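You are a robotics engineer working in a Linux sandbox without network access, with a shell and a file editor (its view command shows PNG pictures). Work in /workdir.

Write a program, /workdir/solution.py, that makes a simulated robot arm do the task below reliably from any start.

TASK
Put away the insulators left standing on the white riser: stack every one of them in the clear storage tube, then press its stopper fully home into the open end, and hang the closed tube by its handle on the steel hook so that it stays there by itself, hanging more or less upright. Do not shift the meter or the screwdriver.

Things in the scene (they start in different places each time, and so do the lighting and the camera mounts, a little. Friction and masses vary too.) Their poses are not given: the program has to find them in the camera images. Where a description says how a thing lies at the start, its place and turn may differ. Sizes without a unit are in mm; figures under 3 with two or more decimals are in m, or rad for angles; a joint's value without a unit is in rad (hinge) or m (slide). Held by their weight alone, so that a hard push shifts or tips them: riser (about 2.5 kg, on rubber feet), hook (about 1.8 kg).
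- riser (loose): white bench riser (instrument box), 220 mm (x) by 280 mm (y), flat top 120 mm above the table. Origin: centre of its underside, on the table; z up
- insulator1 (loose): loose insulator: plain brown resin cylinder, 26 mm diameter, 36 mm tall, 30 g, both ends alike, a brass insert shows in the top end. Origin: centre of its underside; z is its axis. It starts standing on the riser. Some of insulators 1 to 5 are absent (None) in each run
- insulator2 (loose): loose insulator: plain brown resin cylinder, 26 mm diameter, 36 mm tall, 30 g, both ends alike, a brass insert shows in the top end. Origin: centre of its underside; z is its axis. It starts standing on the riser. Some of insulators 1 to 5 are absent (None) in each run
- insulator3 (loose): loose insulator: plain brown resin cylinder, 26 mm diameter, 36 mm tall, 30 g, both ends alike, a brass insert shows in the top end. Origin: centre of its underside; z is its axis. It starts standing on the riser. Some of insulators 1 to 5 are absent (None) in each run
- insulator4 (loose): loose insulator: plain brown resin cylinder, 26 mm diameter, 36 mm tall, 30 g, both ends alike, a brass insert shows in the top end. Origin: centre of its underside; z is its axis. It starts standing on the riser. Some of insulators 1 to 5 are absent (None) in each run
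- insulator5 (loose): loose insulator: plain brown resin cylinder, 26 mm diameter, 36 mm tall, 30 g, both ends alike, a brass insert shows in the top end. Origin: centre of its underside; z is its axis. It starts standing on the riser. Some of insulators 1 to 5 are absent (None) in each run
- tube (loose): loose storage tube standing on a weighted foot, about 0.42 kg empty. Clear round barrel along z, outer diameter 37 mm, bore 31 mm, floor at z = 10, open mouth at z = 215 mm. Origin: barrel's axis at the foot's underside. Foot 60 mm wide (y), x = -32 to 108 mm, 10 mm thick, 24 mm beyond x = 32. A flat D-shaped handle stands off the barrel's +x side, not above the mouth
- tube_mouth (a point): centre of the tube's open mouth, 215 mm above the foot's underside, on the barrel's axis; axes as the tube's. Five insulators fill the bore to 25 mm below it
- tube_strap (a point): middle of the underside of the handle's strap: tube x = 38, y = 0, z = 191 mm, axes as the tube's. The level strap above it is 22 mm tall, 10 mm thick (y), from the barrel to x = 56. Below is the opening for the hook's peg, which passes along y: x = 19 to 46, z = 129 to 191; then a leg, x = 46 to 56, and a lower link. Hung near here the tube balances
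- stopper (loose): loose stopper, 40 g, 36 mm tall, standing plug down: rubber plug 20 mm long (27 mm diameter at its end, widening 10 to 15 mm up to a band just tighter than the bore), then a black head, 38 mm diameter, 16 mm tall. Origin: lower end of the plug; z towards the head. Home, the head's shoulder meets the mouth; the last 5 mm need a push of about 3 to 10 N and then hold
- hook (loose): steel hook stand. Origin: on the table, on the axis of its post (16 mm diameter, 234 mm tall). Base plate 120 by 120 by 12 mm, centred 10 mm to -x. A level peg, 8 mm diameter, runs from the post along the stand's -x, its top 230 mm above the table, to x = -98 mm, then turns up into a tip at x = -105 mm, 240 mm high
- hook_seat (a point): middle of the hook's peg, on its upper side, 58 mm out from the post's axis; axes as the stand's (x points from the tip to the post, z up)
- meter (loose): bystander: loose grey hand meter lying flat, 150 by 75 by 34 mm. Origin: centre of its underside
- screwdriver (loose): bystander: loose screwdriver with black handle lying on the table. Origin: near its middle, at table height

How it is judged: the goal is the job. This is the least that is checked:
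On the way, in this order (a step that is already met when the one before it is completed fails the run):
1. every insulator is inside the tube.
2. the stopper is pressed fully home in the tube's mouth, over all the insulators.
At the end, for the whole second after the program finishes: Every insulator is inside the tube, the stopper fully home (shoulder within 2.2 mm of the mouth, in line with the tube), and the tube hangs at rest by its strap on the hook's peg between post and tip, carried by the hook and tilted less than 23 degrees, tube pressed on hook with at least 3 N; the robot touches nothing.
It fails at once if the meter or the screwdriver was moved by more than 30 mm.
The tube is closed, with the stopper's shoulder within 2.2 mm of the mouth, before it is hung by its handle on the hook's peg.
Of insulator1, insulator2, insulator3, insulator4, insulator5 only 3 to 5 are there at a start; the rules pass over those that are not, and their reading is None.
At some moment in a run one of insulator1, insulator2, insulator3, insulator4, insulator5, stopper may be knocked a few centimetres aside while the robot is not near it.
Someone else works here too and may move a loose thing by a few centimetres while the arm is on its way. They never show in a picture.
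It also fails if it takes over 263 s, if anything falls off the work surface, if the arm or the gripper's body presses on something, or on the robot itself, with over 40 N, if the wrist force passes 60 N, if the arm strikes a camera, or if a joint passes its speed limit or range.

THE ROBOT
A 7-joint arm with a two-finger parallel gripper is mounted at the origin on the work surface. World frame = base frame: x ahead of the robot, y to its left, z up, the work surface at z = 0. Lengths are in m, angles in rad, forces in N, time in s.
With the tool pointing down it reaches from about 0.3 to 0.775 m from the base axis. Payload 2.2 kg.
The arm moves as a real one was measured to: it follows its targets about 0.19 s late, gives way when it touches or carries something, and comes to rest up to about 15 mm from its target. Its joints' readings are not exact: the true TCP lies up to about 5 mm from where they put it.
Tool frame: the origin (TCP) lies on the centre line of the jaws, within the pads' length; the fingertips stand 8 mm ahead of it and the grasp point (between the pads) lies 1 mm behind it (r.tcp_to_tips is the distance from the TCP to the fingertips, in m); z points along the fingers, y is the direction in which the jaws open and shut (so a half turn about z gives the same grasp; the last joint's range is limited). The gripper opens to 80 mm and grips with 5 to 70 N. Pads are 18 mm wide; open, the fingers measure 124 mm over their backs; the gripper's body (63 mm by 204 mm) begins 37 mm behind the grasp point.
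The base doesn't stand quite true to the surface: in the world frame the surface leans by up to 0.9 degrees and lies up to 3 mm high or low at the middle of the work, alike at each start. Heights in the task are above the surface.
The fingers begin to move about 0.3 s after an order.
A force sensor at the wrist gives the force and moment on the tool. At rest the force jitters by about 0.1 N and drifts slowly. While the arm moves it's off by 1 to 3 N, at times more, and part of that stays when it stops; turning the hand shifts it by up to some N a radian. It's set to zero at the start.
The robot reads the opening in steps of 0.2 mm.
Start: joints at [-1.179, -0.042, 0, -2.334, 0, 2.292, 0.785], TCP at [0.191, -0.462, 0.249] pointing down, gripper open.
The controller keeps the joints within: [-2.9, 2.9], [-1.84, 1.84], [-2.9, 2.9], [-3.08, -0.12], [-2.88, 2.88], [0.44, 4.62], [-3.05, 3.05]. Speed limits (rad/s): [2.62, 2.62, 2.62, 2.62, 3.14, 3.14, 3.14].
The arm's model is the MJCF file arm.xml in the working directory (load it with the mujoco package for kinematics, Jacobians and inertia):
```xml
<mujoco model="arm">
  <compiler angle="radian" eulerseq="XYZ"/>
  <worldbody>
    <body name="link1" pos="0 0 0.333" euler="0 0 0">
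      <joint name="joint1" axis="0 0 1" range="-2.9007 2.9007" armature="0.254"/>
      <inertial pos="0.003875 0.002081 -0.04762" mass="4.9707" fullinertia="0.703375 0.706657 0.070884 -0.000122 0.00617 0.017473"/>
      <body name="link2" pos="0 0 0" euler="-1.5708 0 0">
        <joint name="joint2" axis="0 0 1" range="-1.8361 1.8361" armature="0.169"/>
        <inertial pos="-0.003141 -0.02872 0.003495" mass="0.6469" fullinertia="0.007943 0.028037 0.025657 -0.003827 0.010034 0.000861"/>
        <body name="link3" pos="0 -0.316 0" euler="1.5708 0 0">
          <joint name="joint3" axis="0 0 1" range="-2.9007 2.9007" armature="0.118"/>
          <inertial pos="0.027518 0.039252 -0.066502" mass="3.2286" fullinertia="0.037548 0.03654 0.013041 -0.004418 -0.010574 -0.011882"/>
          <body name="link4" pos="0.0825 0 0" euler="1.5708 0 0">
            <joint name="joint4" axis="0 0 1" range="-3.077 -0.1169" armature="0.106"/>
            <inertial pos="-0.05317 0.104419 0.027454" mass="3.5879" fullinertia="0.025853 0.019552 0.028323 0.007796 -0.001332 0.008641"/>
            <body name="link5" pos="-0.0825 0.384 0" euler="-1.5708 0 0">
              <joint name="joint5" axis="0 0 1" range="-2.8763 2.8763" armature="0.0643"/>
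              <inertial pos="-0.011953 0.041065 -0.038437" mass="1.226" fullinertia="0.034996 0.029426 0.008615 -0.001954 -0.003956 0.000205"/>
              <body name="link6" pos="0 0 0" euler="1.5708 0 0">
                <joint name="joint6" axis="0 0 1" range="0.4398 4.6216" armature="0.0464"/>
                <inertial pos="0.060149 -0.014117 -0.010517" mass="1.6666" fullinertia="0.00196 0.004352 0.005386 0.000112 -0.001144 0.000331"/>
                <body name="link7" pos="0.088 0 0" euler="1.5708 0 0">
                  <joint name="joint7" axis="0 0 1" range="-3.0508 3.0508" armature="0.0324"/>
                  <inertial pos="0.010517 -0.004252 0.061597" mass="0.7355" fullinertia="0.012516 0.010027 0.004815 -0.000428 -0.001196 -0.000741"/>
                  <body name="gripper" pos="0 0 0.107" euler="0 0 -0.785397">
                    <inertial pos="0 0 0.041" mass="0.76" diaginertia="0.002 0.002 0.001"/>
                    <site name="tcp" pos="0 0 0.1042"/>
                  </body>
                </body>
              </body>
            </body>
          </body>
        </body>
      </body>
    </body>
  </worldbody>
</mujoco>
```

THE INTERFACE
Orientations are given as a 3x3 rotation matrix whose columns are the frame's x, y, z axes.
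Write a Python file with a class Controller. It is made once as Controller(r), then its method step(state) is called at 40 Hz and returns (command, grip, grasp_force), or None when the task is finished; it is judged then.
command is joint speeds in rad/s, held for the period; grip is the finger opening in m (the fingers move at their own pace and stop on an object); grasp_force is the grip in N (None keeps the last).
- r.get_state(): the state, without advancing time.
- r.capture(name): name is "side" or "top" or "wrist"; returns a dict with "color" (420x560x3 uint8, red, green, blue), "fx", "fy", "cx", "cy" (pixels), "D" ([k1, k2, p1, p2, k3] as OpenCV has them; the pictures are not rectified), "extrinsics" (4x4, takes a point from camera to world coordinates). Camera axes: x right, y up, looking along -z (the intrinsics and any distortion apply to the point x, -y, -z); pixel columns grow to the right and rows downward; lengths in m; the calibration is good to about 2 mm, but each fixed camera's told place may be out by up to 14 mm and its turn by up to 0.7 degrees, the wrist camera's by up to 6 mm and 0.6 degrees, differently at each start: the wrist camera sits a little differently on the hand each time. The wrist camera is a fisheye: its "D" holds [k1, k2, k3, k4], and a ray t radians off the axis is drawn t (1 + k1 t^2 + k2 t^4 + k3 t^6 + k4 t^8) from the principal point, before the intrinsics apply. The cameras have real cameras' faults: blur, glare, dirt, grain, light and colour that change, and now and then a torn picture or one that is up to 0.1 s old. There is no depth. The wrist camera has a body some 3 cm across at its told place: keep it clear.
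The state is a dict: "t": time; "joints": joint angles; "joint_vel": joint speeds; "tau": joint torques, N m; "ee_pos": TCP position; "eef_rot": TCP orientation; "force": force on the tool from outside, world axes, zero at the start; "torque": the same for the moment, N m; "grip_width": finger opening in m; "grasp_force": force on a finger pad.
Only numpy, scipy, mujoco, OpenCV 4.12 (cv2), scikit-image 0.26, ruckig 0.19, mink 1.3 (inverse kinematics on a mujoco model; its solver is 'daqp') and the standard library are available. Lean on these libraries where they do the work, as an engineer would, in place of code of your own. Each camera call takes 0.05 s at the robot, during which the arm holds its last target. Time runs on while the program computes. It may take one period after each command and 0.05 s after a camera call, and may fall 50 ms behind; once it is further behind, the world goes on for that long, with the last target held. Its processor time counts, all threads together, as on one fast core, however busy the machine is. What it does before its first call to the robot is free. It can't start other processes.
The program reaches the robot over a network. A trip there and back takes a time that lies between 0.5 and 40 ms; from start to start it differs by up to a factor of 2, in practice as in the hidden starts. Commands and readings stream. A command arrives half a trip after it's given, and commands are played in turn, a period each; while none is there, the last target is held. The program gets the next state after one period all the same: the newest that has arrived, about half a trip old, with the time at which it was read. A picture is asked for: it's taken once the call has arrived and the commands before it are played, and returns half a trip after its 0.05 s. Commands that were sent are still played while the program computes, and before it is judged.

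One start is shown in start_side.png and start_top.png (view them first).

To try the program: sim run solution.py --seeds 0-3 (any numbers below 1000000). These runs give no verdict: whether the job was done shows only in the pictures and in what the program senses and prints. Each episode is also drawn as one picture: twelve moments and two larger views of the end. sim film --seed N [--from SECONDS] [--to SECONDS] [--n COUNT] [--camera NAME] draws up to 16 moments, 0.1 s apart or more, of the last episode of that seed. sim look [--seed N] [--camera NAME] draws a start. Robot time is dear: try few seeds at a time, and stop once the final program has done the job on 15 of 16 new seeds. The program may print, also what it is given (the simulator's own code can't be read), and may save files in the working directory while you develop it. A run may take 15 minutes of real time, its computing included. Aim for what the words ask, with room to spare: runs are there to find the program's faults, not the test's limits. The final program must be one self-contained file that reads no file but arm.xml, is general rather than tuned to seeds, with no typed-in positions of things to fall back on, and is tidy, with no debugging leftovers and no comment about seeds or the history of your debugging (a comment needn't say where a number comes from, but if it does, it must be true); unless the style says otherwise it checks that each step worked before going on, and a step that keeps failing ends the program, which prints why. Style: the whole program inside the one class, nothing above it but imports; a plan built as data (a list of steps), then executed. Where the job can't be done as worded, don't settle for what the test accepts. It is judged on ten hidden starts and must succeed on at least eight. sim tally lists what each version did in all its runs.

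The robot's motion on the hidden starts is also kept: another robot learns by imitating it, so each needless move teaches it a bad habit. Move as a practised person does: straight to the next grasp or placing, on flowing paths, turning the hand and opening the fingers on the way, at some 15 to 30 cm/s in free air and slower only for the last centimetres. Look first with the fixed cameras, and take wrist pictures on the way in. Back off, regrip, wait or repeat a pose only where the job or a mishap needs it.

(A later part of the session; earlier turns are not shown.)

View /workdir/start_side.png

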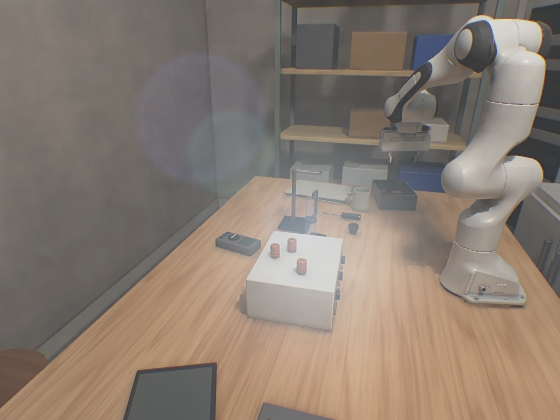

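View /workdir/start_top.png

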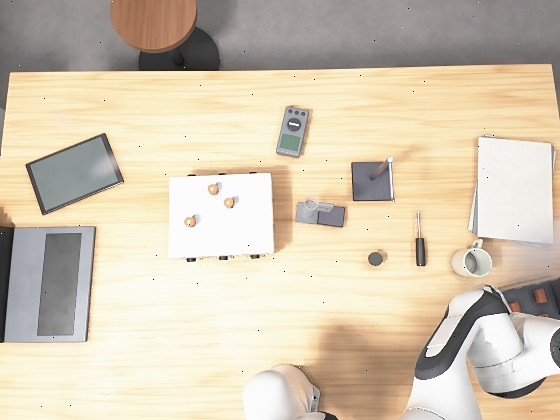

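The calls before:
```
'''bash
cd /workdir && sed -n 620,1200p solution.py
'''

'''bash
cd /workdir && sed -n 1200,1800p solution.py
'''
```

```text
        return (self.held_pose(*self.hand())[1] - p) @ R[:, 2] - self.MOUTH

    # ------------------------------------------------------------------ hand poses and paths

    def hand_over(self, name, point, yaw, tool_point=(0, 0, 0), tilt=0.0):
        """Path coordinates that truly put tool_point at a point of a thing.

        The hand is square to the table, or tilted so that the fingers point along yaw.
        """
        R, p = self.pose(name)
        _, slope_x, slope_y = self.x[self.PLANE]
        true = np.r_[0, 0, 0, slope_y + tilt * np.sin(yaw), -slope_x - tilt * np.cos(yaw), yaw]
        true[:3] = p + R @ point - self.attitude(true) @ tool_point
        R, p, _ = self.kinematics(self.joints_for(true) - self.x[self.JOINTS])
        axis = np.cross([0, 0, -1], R[:, 2])
        lean = axis / np.sinc(np.arccos(np.clip(-R[2, 2], -1, 1)) / np.pi)
        heading = (self.rotation(-lean) @ R)[:, 0]
        return np.r_[p, lean[:2], yaw + (np.arctan2(heading[1], heading[0]) - yaw + np.pi) % (2 * np.pi) - np.pi]

    def piece_over_mouth(self, gap, yaw):
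        return self.hand_over("tube", [0, 0, self.MOUTH + gap], yaw, self.x[self.HELD], self.held_tilt)

    def yaws_in_range(self, yaws, name):
        """Those of the yaws that the last joint reaches with ease at the named thing."""
        p = self.pose(name)[1]
        last_joint = np.arctan2(p[1], p[0]) - yaws + np.pi / 4
        return yaws[np.abs(last_joint) < 2.7]

    def square_yaw(self, yaw, name, facing=True):
        """The handiest of yaw and its half turns; facing favours yaw itself."""
        yaws = self.yaws_in_range(yaw + np.pi * np.arange(-3, 4), name)
        return yaws[np.argmin(np.abs(yaws - self.goal()[5]) + 0.6 * facing * (np.cos(yaws - yaw) < 0))]

    def drop_yaw(self, yaw):
        """The nearest yaw at which the held piece does not hide the handle from the camera."""
        yaws = self.yaws_in_range(yaw + np.arange(-60, 61) * 0.05, "tube")
        yaws = yaws[np.cos(yaws - self.yaw_of("tube")) > np.cos(2.0)]
        return yaws[np.argmin(np.abs(yaws - yaw))]

    def tipping_place(self):
        """The yaw and the spot on the riser at which the tilted hand and its joints have most room."""
        (R, p), limits = self.pose("riser"), self.model.jnt_range
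        outward, points = np.arctan2(p[1], p[0]), self.obstacles("riser")

        def margin(place):
            yaw, spot = place
            pose = self.hand_over("riser", spot + [0, 0, 0.03], yaw, tilt=self.TIPPING)
            q = self.joints_for(pose)
            bent_elbow = -0.7 - q[3]
            return min((q - limits[:, 0]).min(), (limits[:, 1] - q).min(), bent_elbow,
                       10 * self.clearance(pose[None], self.hand_boxes(0.05), points))

        yaws = self.yaws_in_range(outward + np.array([-1.6, -1.3, 1.3, 1.6, 1.9]), "riser")
        return max(((yaw, [0.05 * np.cos(yaw), 0.05 * np.sin(yaw), self.RISER_TOP] @ R) for yaw in yaws), key=margin)

    def pick_attitude(self, name, grasp):
        """The yaw and tilt that leave room for hand and wrist, with little turning before and after."""
        kind, start = self.things[name].kind, self.goal()[5]
        p = self.pose(name)[1] + [0, 0, grasp.height]
        points = self.obstacles(name)
        points = points[np.linalg.norm(points[:, :2] - p[:2], axis=1) < 0.24]
        boxes = self.hand_boxes(grasp.opening)
        near = self.clutter - p[:2]
        near = near[(np.linalg.norm(near, axis=1) > 0.03) & (p[2] < self.RISER_TOP)]

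        def askew(yaw, other):
            return abs((yaw - self.yaw_of(other) + np.pi / 2) % np.pi - np.pi / 2)

        def turning(yaw, tilt):
            if kind == "lying insulator":
                return abs(yaw - start) + 15 * askew(yaw, name) + 100 * (askew(yaw, name) > 0.45)
            onward = askew(yaw, "tube") if kind == "stopper" else abs(self.drop_yaw(yaw) - yaw)
            return abs(yaw - start) + onward + 6 * abs(tilt)

        def hindrance(yaw, tilt):
            pose = np.r_[p, tilt * np.sin(yaw), -tilt * np.cos(yaw), yaw]
            if tilt and self.joints_for(pose)[5] > np.pi - 0.2:     # hand in line with the forearm: singular
                return np.inf
            room = self.clearance(pose + np.outer(np.arange(0, 0.2, 0.03), [0, 0, 1, 0, 0, 0]), boxes, points)
            x, y = np.abs(near @ [[np.cos(yaw), -np.sin(yaw)], [np.sin(yaw), np.cos(yaw)]]).T
            over_clutter = 1.5 * np.any((x < 0.025) & (y < 0.06)) + 0.7 * np.any((x < 0.04) & (y < 0.12))
            return over_clutter + 100 * max(0, 0.025 - room) + 1000 * max(0, 0.01 - room)

        tilts = (0.0, 0.16, -0.16, 0.32, -0.32) if kind == "stopper" else (0.0,)
        attitudes = itertools.product(self.yaws_in_range(start + np.arange(-36, 37) * 0.15, name), tilts)
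        least = np.inf
        for cost, attitude in sorted((turning(*attitude), attitude) for attitude in attitudes):
            if cost < least and (cost := cost + hindrance(*attitude)) < least:
                least, best = cost, attitude
            yield from self.breathe()
        return best

    def hand_boxes(self, opening):
        """(centre, half size) in the tool frame of the hand, wrist, camera and what is held."""
        y = opening / 2 * 1000
        boxes = [(0, 0, -72, 32, 102, 34), (0, 0, -200, 50, 50, 96), (69, 13, -83, 22, 22, 22)]
        for side in (1, -1):
            boxes += [(0, side * (y + 7), -1, 10, 7, 9), (0, side * (y + 14), -24, 11, 10, 14)]
        boxes = np.array(boxes) / 1000
        if self.held:
            R, p = self.held_pose(np.eye(3), np.zeros(3))
            own = self.shapes[self.held].boxes
            boxes = np.vstack([boxes, np.c_[own[:, :3] @ R.T + p, own[:, 3:]]])
        return boxes

    def obstacles(self, skip=None):
        """Points on the edges of all things."""
        clouds = []
        for name, thing in self.things.items():
            if name != skip:
                R, p = self.pose(name)
                clouds.append(self.shapes[thing.kind].cloud @ R.T + p)
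        return np.vstack(clouds)

    def distances(self, path, boxes, points, sideways=1.0):
        """For each pose of the path, the least distance from the hand and the wrist to the points.

        Level distances are scaled by sideways: places are less sure than heights.
        """
        def least(frames, boxes, points, scales):
            local = (points[None] - path[:, None, :3]) @ frames
            local = np.ascontiguousarray(local.transpose(2, 0, 1), np.float32)
            squares = [sum((scale * np.maximum(np.abs(local[k] - box[k]) - box[3 + k], 0)) ** 2
                           for k, scale in enumerate(scales)).min(1, initial=1.0)
                       for box in boxes.astype(np.float32)]
            return np.sqrt(np.min(squares, axis=0))

        turns = Rotation.from_rotvec(path[:, 3:] * [1, 1, 0]) * Rotation.from_rotvec(path[:, 3:] * [0, 0, 1])
        tools = turns.as_matrix() * [1, -1, -1]
        wrists = self.wrist_frames(path[:, :3], tools[..., 2])
        tall = points[points[:, 2] > path[:, 2].min() + 0.08]
        wrist = least(wrists, self.WRIST, tall, (1.0, 1.0, 1.0)) - self.WRIST_SKIN
        return np.clip(wrist, 0.0, least(tools, boxes, points, (sideways, sideways, 1.0)))

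    @staticmethod
    def wrist_frames(places, pointing):
        """The tool frames turned about z until y is the sixth joint's axis. Lengths are arm.xml's."""
        ahead = places * [1, 1, 0] / np.hypot(*places.T[:2])[:, None]
        for _ in range(2):
            x, y, z = (places - 0.211 * pointing - 0.088 * ahead).T
            reach, drop = np.hypot(x, y), 0.333 - z
            span = np.hypot(reach, drop)
            slope = np.arctan2(drop, reach) + np.arccos(np.minimum(1, (span ** 2 + 0.0476) / (0.786 * span))) + 0.212
            axis = np.cross(pointing, np.c_[x, y, -np.tan(np.minimum(slope, 1.55)) * reach])
            axis /= np.linalg.norm(axis, axis=1)[:, None]
            ahead = np.cross(axis, pointing)
        return np.stack([ahead, axis, pointing], axis=2)

    def clearance(self, path, boxes, points):
        return self.distances(path, boxes, points).min()

    def swing_to(self, target, lane=None):
        """Starts the quickest clear arc to the target and returns the time at which it ends."""
        start = self.goal()
        delta = target - start
        if np.linalg.norm(delta[:2]) < 0.012 and abs(delta[5]) < 0.1:
            return self.stroke_to(target, 0.15)
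        boxes = self.hand_boxes(self.grip or self.state["grip_width"])
        points = self.obstacles()
        points = points[self.near_line(points, start, target)]
        room_at_ends = self.distances(np.array([start, target]), boxes, points, 0.55)

        def shortfall(arc, sample):
            """Whole millimetres by which an arc passes too close. Near its ends it may be closer."""
            path = start + self.travel(arc.strokes, np.linspace(0, arc.end, int(arc.end / 0.07) + 2))
            away = np.linalg.norm(path[:, None, :3] - [start[:3], target[:3]], axis=2)
            wanted = np.minimum(0.022, (0.7 * room_at_ends + 0.2 * np.maximum(0, away - 0.03)).min(1))
            room = self.distances(path, boxes, sample, 0.55)
            return round(1000 * np.max((wanted - room) * (1 + 2 * (room < 0.004))))

        least = np.inf
        for arc in sorted(self.arcs(delta, lane), key=lambda arc: arc.cost):
            if shortfall(arc, points[::7]) < least and (lack := shortfall(arc, points)) < least:
                least, chosen = lack, arc.strokes
            if least <= 0:
                break
            yield from self.breathe()
        for stroke in chosen:
            stroke.start += self.now
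        self.strokes += chosen
        return self.end_time()

    def arcs(self, delta, lane):
        """Ways to overlap strokes up, across and down.

        With a lane, the direction in which the hand will go on, the way across may curve into it.
        """
        level = delta * [1, 1, 0, 1, 1, 1]
        heights = (0.015 if lane is None else 0.0, 0.035, 0.065, 0.1, 0.15, 0.21, 0.27)
        for over, wait, late, bend in itertools.product(heights, (0.2, 0.4, 0.65, 1.0), (0.25, 0.5, 0.75, 1.0),
                                                        (0.0,) if lane is None else (0.0, 0.25, 0.5, 0.8)):
            rise = max(delta[2], 0) + over
            if rise == delta[2] and late > 0.25:
                continue
            up = self.make_stroke([0, 0, rise, 0, 0, 0], 0.75 * self.SPEED, 0.0)
            across = [self.make_stroke(level, self.SPEED, wait * up.span)]
            if bend:
                along = np.r_[lane[:2] * (level[:2] @ lane[:2]), np.zeros(4)]
                parts = [level - along, along][::1 if along[:2] @ lane[:2] > 0 else -1]
                across = [self.make_stroke(part, 0.85 * self.SPEED, wait * up.span) for part in parts]
                across[1].start += max(bend * across[0].span, across[0].span - (1 - bend) * across[1].span)
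            arrival = across[-1].start + across[-1].span
            down = self.make_stroke([0, 0, delta[2] - rise, 0, 0, 0], 0.75 * self.SPEED, 0.0)
            down.start = max(arrival - (1 - late) * down.span, 0.75 * up.span)
            end = max(arrival, down.start + down.span)
            yield SimpleNamespace(cost=end + 3.0 * over, end=end, strokes=[up, *across, down])

    @staticmethod
    def near_line(points, a, b):
        line = (b - a)[:2]
        offset = points[:, :2] - a[:2]
        along = np.clip(offset @ line / (line @ line + 1e-9), 0, 1)
        return np.linalg.norm(offset - along[:, None] * line, axis=1) < 0.2

    def still_clear(self, name, target, onward):
        """Whether the rest of the path stays clear when it is bent towards a new target."""
        strokes = self.strokes + [self.make_stroke(target - self.goal(), 0.12, self.now)]
        end = max(s.start + s.span for s in strokes)
        path = self.origin + self.travel(strokes, np.arange(self.now, end + 0.07, 0.07))
        boxes = self.hand_boxes(self.grip or self.state["grip_width"])
        descent = target - np.outer([0.5, 1.0], [0, 0, onward, 0, 0, 0])
        return min(self.clearance(path, boxes, self.obstacles()),
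                   self.clearance(descent, boxes, self.obstacles(name))) > 0.005

    # ------------------------------------------------------------------ strokes

    def make_stroke(self, delta, speed, start):
        """A displacement made at up to the given speed, with cosine ramps at both ends."""
        delta = np.asarray(delta, float)
        length = np.linalg.norm(delta[:3])
        turn = np.hypot(delta[5], 1.7 * np.linalg.norm(delta[3:5]))
        cruise = max(length / speed, turn / self.TURN_SPEED)
        ramp = np.clip(max(np.sqrt(length / 0.65), np.sqrt(turn / 4.0)), 0.15, 0.42)
        if speed < 0.1 and turn < 0.1:
            ramp = min(ramp, 0.2)
        return SimpleNamespace(delta=delta, start=start, ramp=ramp, span=ramp + max(cruise, ramp))

    def stroke(self, delta, speed, start=-np.inf):
        """Adds a stroke to the path and returns the time at which it ends."""
        stroke = self.make_stroke(delta, speed, max(start, self.now))
        self.strokes.append(stroke)
        return stroke.start + stroke.span

    def stroke_to(self, target, speed, start=-np.inf):
        return self.stroke(target - self.goal(), speed, start)

    @staticmethod
    def travel(strokes, times):
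        """Sum of the strokes' displacements at the given times."""
        total = np.zeros((len(times), 6))
        for s in strokes:
            t = np.clip(times - s.start, 0, s.span)
            ends = np.minimum([t, s.span - t], s.ramp)
            ends = (ends - s.ramp / np.pi * np.sin(np.pi * ends / s.ramp)) / 2
            done = ends[0] + np.clip(t - s.ramp, 0, s.span - 2 * s.ramp) + s.ramp / 2 - ends[1]
            total += np.outer(done / (s.span - s.ramp), s.delta)
        return total

    def goal(self):
        return self.origin + sum(s.delta for s in self.strokes)

    def end_time(self):
        return max([self.now] + [s.start + s.span for s in self.strokes])

    def brake(self):
        """Replaces the path by a smooth stop."""
        before, here = self.origin + self.travel(self.strokes, self.now + np.array([-0.01, 0]))
        velocity = (here - before) / 0.01
        ramp = np.clip(np.linalg.norm(velocity[:3]) / 0.8, 0.08, 0.35)
        self.origin = here - velocity * ramp / 2
        self.strokes = [SimpleNamespace(delta=velocity * ramp, start=self.now - ramp, ramp=ramp, span=2 * ramp)]

    # ------------------------------------------------------------------ arm

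    @staticmethod
    def rotation(vector):
        return cv2.Rodrigues(np.asarray(vector, float))[0]

    @staticmethod
    def rotation_vector(R):
        return cv2.Rodrigues(R)[0].ravel()

    def attitude(self, pose):
        c, s = np.cos(pose[5]), np.sin(pose[5])
        return self.rotation([pose[3], pose[4], 0]) @ np.array([[c, s, 0], [s, -c, 0], [0, 0, -1]])
< truncated lines 286-321 >
...self.history[max(-3, -len(self.history))]
        speeds = (self.state["joints"] - past["joints"]) / max(self.now - past["t"], self.DT)
        return self.kinematics(self.state["joints"])[2] @ speeds

    def servo(self):
        """Joint speeds that place the arm's spring-like target so that the hand follows the path."""
        for stroke in [s for s in self.strokes if s.start + s.span < self.now - 0.3]:
            self.origin = self.origin + stroke.delta
            self.strokes = [s for s in self.strokes if s is not stroke]
        h, t = 0.03, self.now + self.lead
        self.lead = 0.0
        due, *near = self.origin + self.travel(self.strokes, np.array([self.now - self.DELAY, t - h, t, t + h]))
        before, self.q_path, after = (self.solve(pose, self.q_path, 2) for pose in near)
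        speed, acceleration = (after - before) / (2 * h), (after - 2 * self.q_path + before) / h ** 2

        J = self.kinematics(self.q_path)[2]
        mujoco.mj_forward(self.model, self.data)
        inertial, flange = np.zeros(7), np.zeros((6, 7))
        mujoco.mj_mulM(self.model, self.data, inertial, acceleration)
        mujoco.mj_jacBody(self.model, self.data, flange[:3], flange[3:], self.model.body("gripper").id)
        stiffness = self.JOINT_STIFFNESS + flange.T * self.FLANGE_STIFFNESS @ flange
        damping = self.JOINT_DAMPING + flange.T * self.FLANGE_DAMPING @ flange

        miss = self.pose_error(due, self.state["eef_rot"], self.state["ee_pos"])
        miss[:3] = np.clip(miss[:3], -0.008, 0.008)
        miss[2] *= not self.touching
        miss[3:] -= np.clip(miss[3:], -0.004, 0.004)
        error = np.zeros(7)
        error[self.USED] = np.linalg.solve(J[:, self.USED], miss)
        urge = np.tanh((speed + 4.0 * error) / 0.004)
        self.friction += 0.55 * np.abs(urge) * (0.9 * self.FRICTION * np.sign(urge) - self.friction)
        slow = 1 / (1 + (np.linalg.norm(J[:3] @ speed) / 0.05) ** 2)
        self.trim = np.clip(self.trim + 1.2 * slow * self.DT * stiffness @ error, -4.0, 4.0)
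        self.lift += np.clip(0.3 * (self.lift_goal - self.lift), -1.5, 1.5)
        torque = (inertial + damping @ speed + self.friction + self.trim + 0.3 * stiffness @ error
                  + J[2] * (self.SAG + self.lift))

        limits = self.model.jnt_range
        target = np.clip(self.q_path + np.linalg.solve(stiffness, torque), limits[:, 0] + 0.02, limits[:, 1] - 0.02)
        command = (target - self.q_sent) / self.DT
        command[6] = np.clip(command[6], -2.4, 2.4)
        command /= max(1.0, np.abs(command[:6]).max() / 2.0)
        self.q_sent += command * self.DT
        return command

    # ------------------------------------------------------------------ models of the things

    def make_shapes(self):
        """Solid models, in mm. The collar's and the pads' sizes were measured in wrist pictures."""
        box, rod = self.box, self.rod
        tube = [box(-32, 32, -30, 30, 0, 10, 7), box(32, 108, -30, 30, 0, 24, 7),
                box(18.5, 55.7, -4.8, 4.8, 191, 212.8), box(46, 55.7, -4.8, 4.8, 119, 191, 5),
                box(19, 46, -4.8, 4.8, 119, 129, 5), rod((0, 0, 119), (0, 0, 129), 20.3, solid=False)]
        barrel = rod((0, 0, 10), (0, 0, 212), 17.5, shown=False)
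        parts = {
            "tube": tube + [barrel],
            "closed tube": tube + [barrel, rod((0, 0, 215), (0, 0, 231), 19)],
            "hook": [box(-70, 50, -60, 60, 0, 12, 8), rod((0, 0, 12), (0, 0, 234), 8, 10),
                     rod((-8, 0, 226), (-98, 0, 226), 4), rod((-98, 0, 226), (-105, 0, 238), 4, shown=False)],
            "riser": [box(-110, 110, -140, 140, 4, 120, 15)],
            "meter": [box(-74, 74, -36.5, 36.5, 2, 31, 8)],
            "insulator": [rod((0, 0, 0), (0, 0, 36), 13)],
            "lying insulator": [rod((-18, 0, 13), (18, 0, 13), 13)],
            "stopper": [rod((0, 0, 20), (0, 0, 36), 19), rod((0, 0, 0), (0, 0, 10), 13.5),
                        rod((0, 0, 14), (0, 0, 20), 15.5, shown=False)],
            "link": [box(-100, 100, -100, 100, -70, 70, 500)],
            "body": [box(-35, 95, -110, 110, -110, 0, 500)],
            "palm": [box(-15, 15, -104, 104, -130, -37, 500)],
            "finger": [box(-10, 10, 0, 15, -10, 8, 500), box(-11, 11, 7, 27, -40, -10, 500)],
        }
        parts |= {f"{name} base": parts[name][:2 if name == "tube" else 1] for name in self.FACES}
        shapes = {kind: self.make_shape(prisms) for kind, prisms in parts.items()}
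        # The mouth's rim shows as a thin pale ring: rows with no second face normal.
        angle = np.arange(36) * np.pi / 18
        out, along = np.c_[np.cos(angle), np.sin(angle), 0 * angle], np.c_[-np.sin(angle), np.cos(angle), 0 * angle]
        rim = np.c_[0.0169 * out + [0, 0, self.MOUTH], 0.003 * along, out, 0 * out]
        shapes["tube"].edges = np.vstack([shapes["tube"].edges, rim])
        return shapes

    @staticmethod
    def box(x0, x1, y0, y1, z0, z1, spacing=4):
        corners = np.array([[x0, y0], [x1, y0], [x1, y1], [x0, y1]], float)
        return SimpleNamespace(corners=corners, height=z1 - z0, R=np.eye(3), p=np.array([0.0, 0, z0]),
                               spacing=spacing, solid=True, shown=True)

    @staticmethod
    def rod(a, b, radius, spacing=4, solid=True, shown=True):
        axis = np.subtract(b, a)
        angle = np.linspace(0, 2 * np.pi, 24 if radius > 10 else 12, endpoint=False)
        radius *= 2 / (1 + np.cos(angle[1] / 2))
        return SimpleNamespace(corners=radius * np.c_[np.cos(angle), np.sin(angle)], height=np.linalg.norm(axis),
                               R=Rotation.align_vectors([axis], [[0, 0, 1]])[0].as_matrix(), p=np.array(a, float),
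                               spacing=spacing, solid=solid, shown=shown)

    @staticmethod
    def make_shape(prisms):
        """Edge samples (point, step, two face normals), solids, boxes and a point cloud, in m."""
        edges, solids, boxes, cloud = [], [], [], []
        up = np.array([0.0, 0, 1])
        for prism in prisms:
            low = np.c_[prism.corners, np.zeros(len(prism.corners))]
            high, side = low + prism.height * up, np.roll(low, -1, axis=0) - low
            normal = np.cross(side, up) / np.linalg.norm(side, axis=1)[:, None]
            for i in range(len(low)):
                for a, run, other in ((low[i], side[i], -up), (high[i], side[i], up),
                                      (low[i], prism.height * up, normal[i - 1])):
                    count = max(1, round(np.linalg.norm(run) / prism.spacing))
                    points = ((a + np.outer(np.arange(count) + 0.5, run / count)) @ prism.R.T + prism.p) / 1000
                    cloud.append(points)
                    if prism.shown:
                        rest = np.r_[prism.R @ run / count / 1000, prism.R @ normal[i], prism.R @ other]
                        edges.append(np.c_[points, np.tile(rest, (count, 1))])
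            if prism.solid:
                faces = np.vstack([normal, up, -up]) @ prism.R.T
                solids.append((faces, (np.r_[(normal * low).sum(1), prism.height, 0] + faces @ prism.p) / 1000))
            corners = (np.vstack([low, high]) @ prism.R.T + prism.p) / 1000
            boxes.append(np.r_[corners.max(0) + corners.min(0), np.ptp(corners, axis=0)] / 2)
        cloud = np.vstack(cloud)[::-1]
        cloud = cloud[np.unique(np.floor(cloud / [0.014, 0.014, 0.022]), axis=0, return_index=True)[1]]
        return SimpleNamespace(edges=np.vstack(edges), solids=solids, boxes=np.array(boxes), cloud=cloud)

    # ------------------------------------------------------------------ the filter

    def add_thing(self, name, kind, x, y, yaw, support=0.0):
        """Votes count for this way round and its lookalikes. A sharp close picture pins a thing."""
        index = len(self.x) + np.arange(4)
        self.x, self.P = np.pad(self.x, (0, 4)), np.pad(self.P, (0, 4))
        votes = np.zeros(self.FACES[name].ways if name in self.FACES else 1)
        votes[0] = 30.0
        self.things[name] = SimpleNamespace(kind=kind, index=index, votes=votes, pinned=False)
        self.reset(index, [x, y, yaw, support], [0.03, 0.03, 1e-3 if kind in self.ROUND else 0.2, 0.0006])

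    def insulators(self):
        return [name for name, thing in self.things.items() if thing.kind.endswith("insulator")]

    def reset(self, index, mean, sigma):
        self.x[index] = mean
        self.P[index], self.P[:, index] = 0.0, 0.0
        self.P[index, index] = np.square(sigma)

    def loosen(self, name, sigma):
        """Allows for a thing having been nudged."""
        index = self.things[name].index[:3]
        self.things[name].pinned = False
        self.P[index, index] += np.square([sigma, sigma, 10 * sigma])

    def yaw_of(self, name):
        return self.x[self.things[name].index[2]]

    def stand(self, x, y, yaw, support=0.0):
        """Rotation and origin of a thing that stands at x, y, at a height above the table."""
        height, slope_x, slope_y = self.x[self.PLANE]
        z = height + slope_x * (x - self.MIDDLE) + slope_y * y + support
        return self.rotation([slope_y, -slope_x, 0]) @ self.rotation([0, 0, yaw]), np.array([x, y, z])

    def pose(self, name):
        return self.stand(*self.x[self.things[name].index])

    def held_pose(self, R, p):
        return R @ self.held_turn, p + R @ self.x[self.HELD]

    def place_camera(self, picture):
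        """Sets the picture's camera pose from the filter, and how that pose depends on the state."""
        A = np.zeros((6, len(self.x)))
        if picture.camera == "top":
            picture.R = self.rotation(self.x[self.TOP[3:]]) @ picture.told[:3, :3]
            picture.p = picture.told[:3, 3] + self.x[self.TOP[:3]]
            A[:, self.TOP] = np.eye(6)
        else:
            R, p, J = self.kinematics(picture.q + self.x[self.JOINTS])
            shake = self.x[self.SHAKE[:6]] - self.x[self.SHAKE[6]] * picture.twist
            R, p = self.rotation(shake[3:]) @ R, p + shake[:3]
            picture.hand = R, p
            picture.R = R @ self.rotation(self.x[self.MOUNT[3:]]) @ self.mount[:3, :3]
            picture.p = p + R @ (self.mount[:3, 3] + self.x[self.MOUNT[:3]])
            A[:, self.JOINTS] = J
            A[:, self.SHAKE] = np.c_[np.eye(6), -picture.twist]
            A[:3] += np.cross(A[3:].T, picture.p - p).T
            A[:3, self.MOUNT[:3]] = A[3:, self.MOUNT[3:]] = R
        picture.A = A

    def linearise(self, picture, name, match):
        """Distances in pixels from the model's outline to the matched edges, and their Jacobian."""
        self.place_camera(picture)
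        on_hand = name in ("pads", "held")
        R, p = picture.hand if name == "pads" else self.held_pose(*picture.hand) if on_hand else self.pose(name)
        points = match.points @ R.T + p
        pixels, slopes = self.project_with_slopes(picture, points)
        g = np.einsum("ni,nij->nj", match.normals, slopes)
        J = -np.c_[g, np.cross(points - picture.p, g)] @ picture.A
        if on_hand:
            J[:, self.MOUNT[-1] + 1:] = 0.0
            if name == "held":
                J[:, self.HELD] = g @ picture.hand[0]
        else:
            turn = np.cross(points - p, g)
            J[:, self.things[name].index] = np.c_[g[:, :2], turn[:, 2], g[:, 2]]
            J[:, self.PLANE] = np.c_[g[:, 2], g[:, 2] * (p[0] - self.MIDDLE) - turn[:, 1], g[:, 2] * p[1] + turn[:, 0]]
        J[:, self.SWELL[0]] = ~match.rim * (picture.camera == "wrist")
        return ((match.pixels - pixels) * match.normals).sum(1) - J[:, self.SWELL[0]] * self.x[self.SWELL[0]], J

    def absorb(self, picture, name, match, limit=np.inf):
        """Updates the filter from matched edges, unless that would surprise it by more than limit."""
        prior, information = self.x.copy(), np.linalg.inv(self.P)
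        weights = match.weights / (0.6 * picture.blur ** 2 if picture.camera == "wrist" else 1.2) ** 2
        if name in ("riser", "meter"):      # their models leave out knobs and rounded edges
            weights = weights / 4
        for _ in range(3):
            misses, J = self.linearise(picture, name, match)
            H = information + J.T * weights @ J
            self.x = self.x + np.linalg.solve(H, J.T @ (weights * misses) - information @ (self.x - prior))
        change = self.x - prior
        match.surprise = change @ information @ change + weights @ self.linearise(picture, name, match)[0] ** 2 \
            - weights @ match.misses ** 2
        accepted = match.surprise < limit
        if accepted:
            self.P = np.linalg.inv(H)
        else:
            self.x = prior
        self.place_camera(picture)
        return accepted

    # ------------------------------------------------------------------ pictures

    def photo(self, camera):
        """A picture, smoothed, with the camera's pose as the filter has it."""
        shot = self.r.capture(camera)
        self.state = self.r.get_state()
        self.history.append(self.state)
        self.tick = time.process_time() + 0.03
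        color = shot["color"]
        if camera == "top":
            around = np.uint8([[1, 1, 1], [1, 0, 1], [1, 1, 1]])        # clips dead and hot pixels
            color = np.clip(color, cv2.erode(color, around), cv2.dilate(color, around))
        picture = SimpleNamespace(camera=camera, image=cv2.GaussianBlur(color.astype(np.float32), (0, 0), 0.6),
                                  focal=np.array([shot["fx"], shot["fy"]]), centre=np.array([shot["cx"], shot["cy"]]),
                                  D=shot["D"], told=shot["extrinsics"], opening=self.state["grip_width"],
                                  blur=1.0, sharp=True, tensor=None, tints={})
        if camera == "wrist":
            self.time_picture(picture)
        self.place_camera(picture)
        return picture

    def time_picture(self, picture):
        """Finds the joint angles at which a wrist picture was taken, and how unsure its pose is."""
        q = self.state["joints"].copy()
        R, p, J = self.kinematics(q)
        if self.mount is None:
            self.mount = np.linalg.inv(np.block([[R, p[:, None]], [np.zeros(3), 1.0]])) @ picture.told
        hand = picture.told @ np.linalg.inv(self.mount)
        offset = np.r_[hand[:3, 3] - p, self.rotation_vector(hand[:3, :3] @ R.T)]
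        q[self.USED] += np.linalg.solve(J[:, self.USED], offset)
        past = min(self.history, key=lambda s: abs(s["t"] - self.now + 0.12))
        picture.q = q
        picture.twist = J @ (self.state["joints"] - past["joints"]) / max(self.now - past["t"], self.DT)
        speed, turn = np.linalg.norm(picture.twist[:3]), np.linalg.norm(picture.twist[3:])
        picture.blur = np.hypot(1.0, (speed + 0.15 * turn) / 0.16)
        picture.sharp = speed + 0.15 * turn < 0.065
        self.reset(self.SHAKE, 0.0, [0.0003 + 0.008 * speed] * 3 + [0.0015 + 0.02 * speed + 0.008 * turn] * 3 + [0.03])

    def snap(self, camera="wrist"):
```

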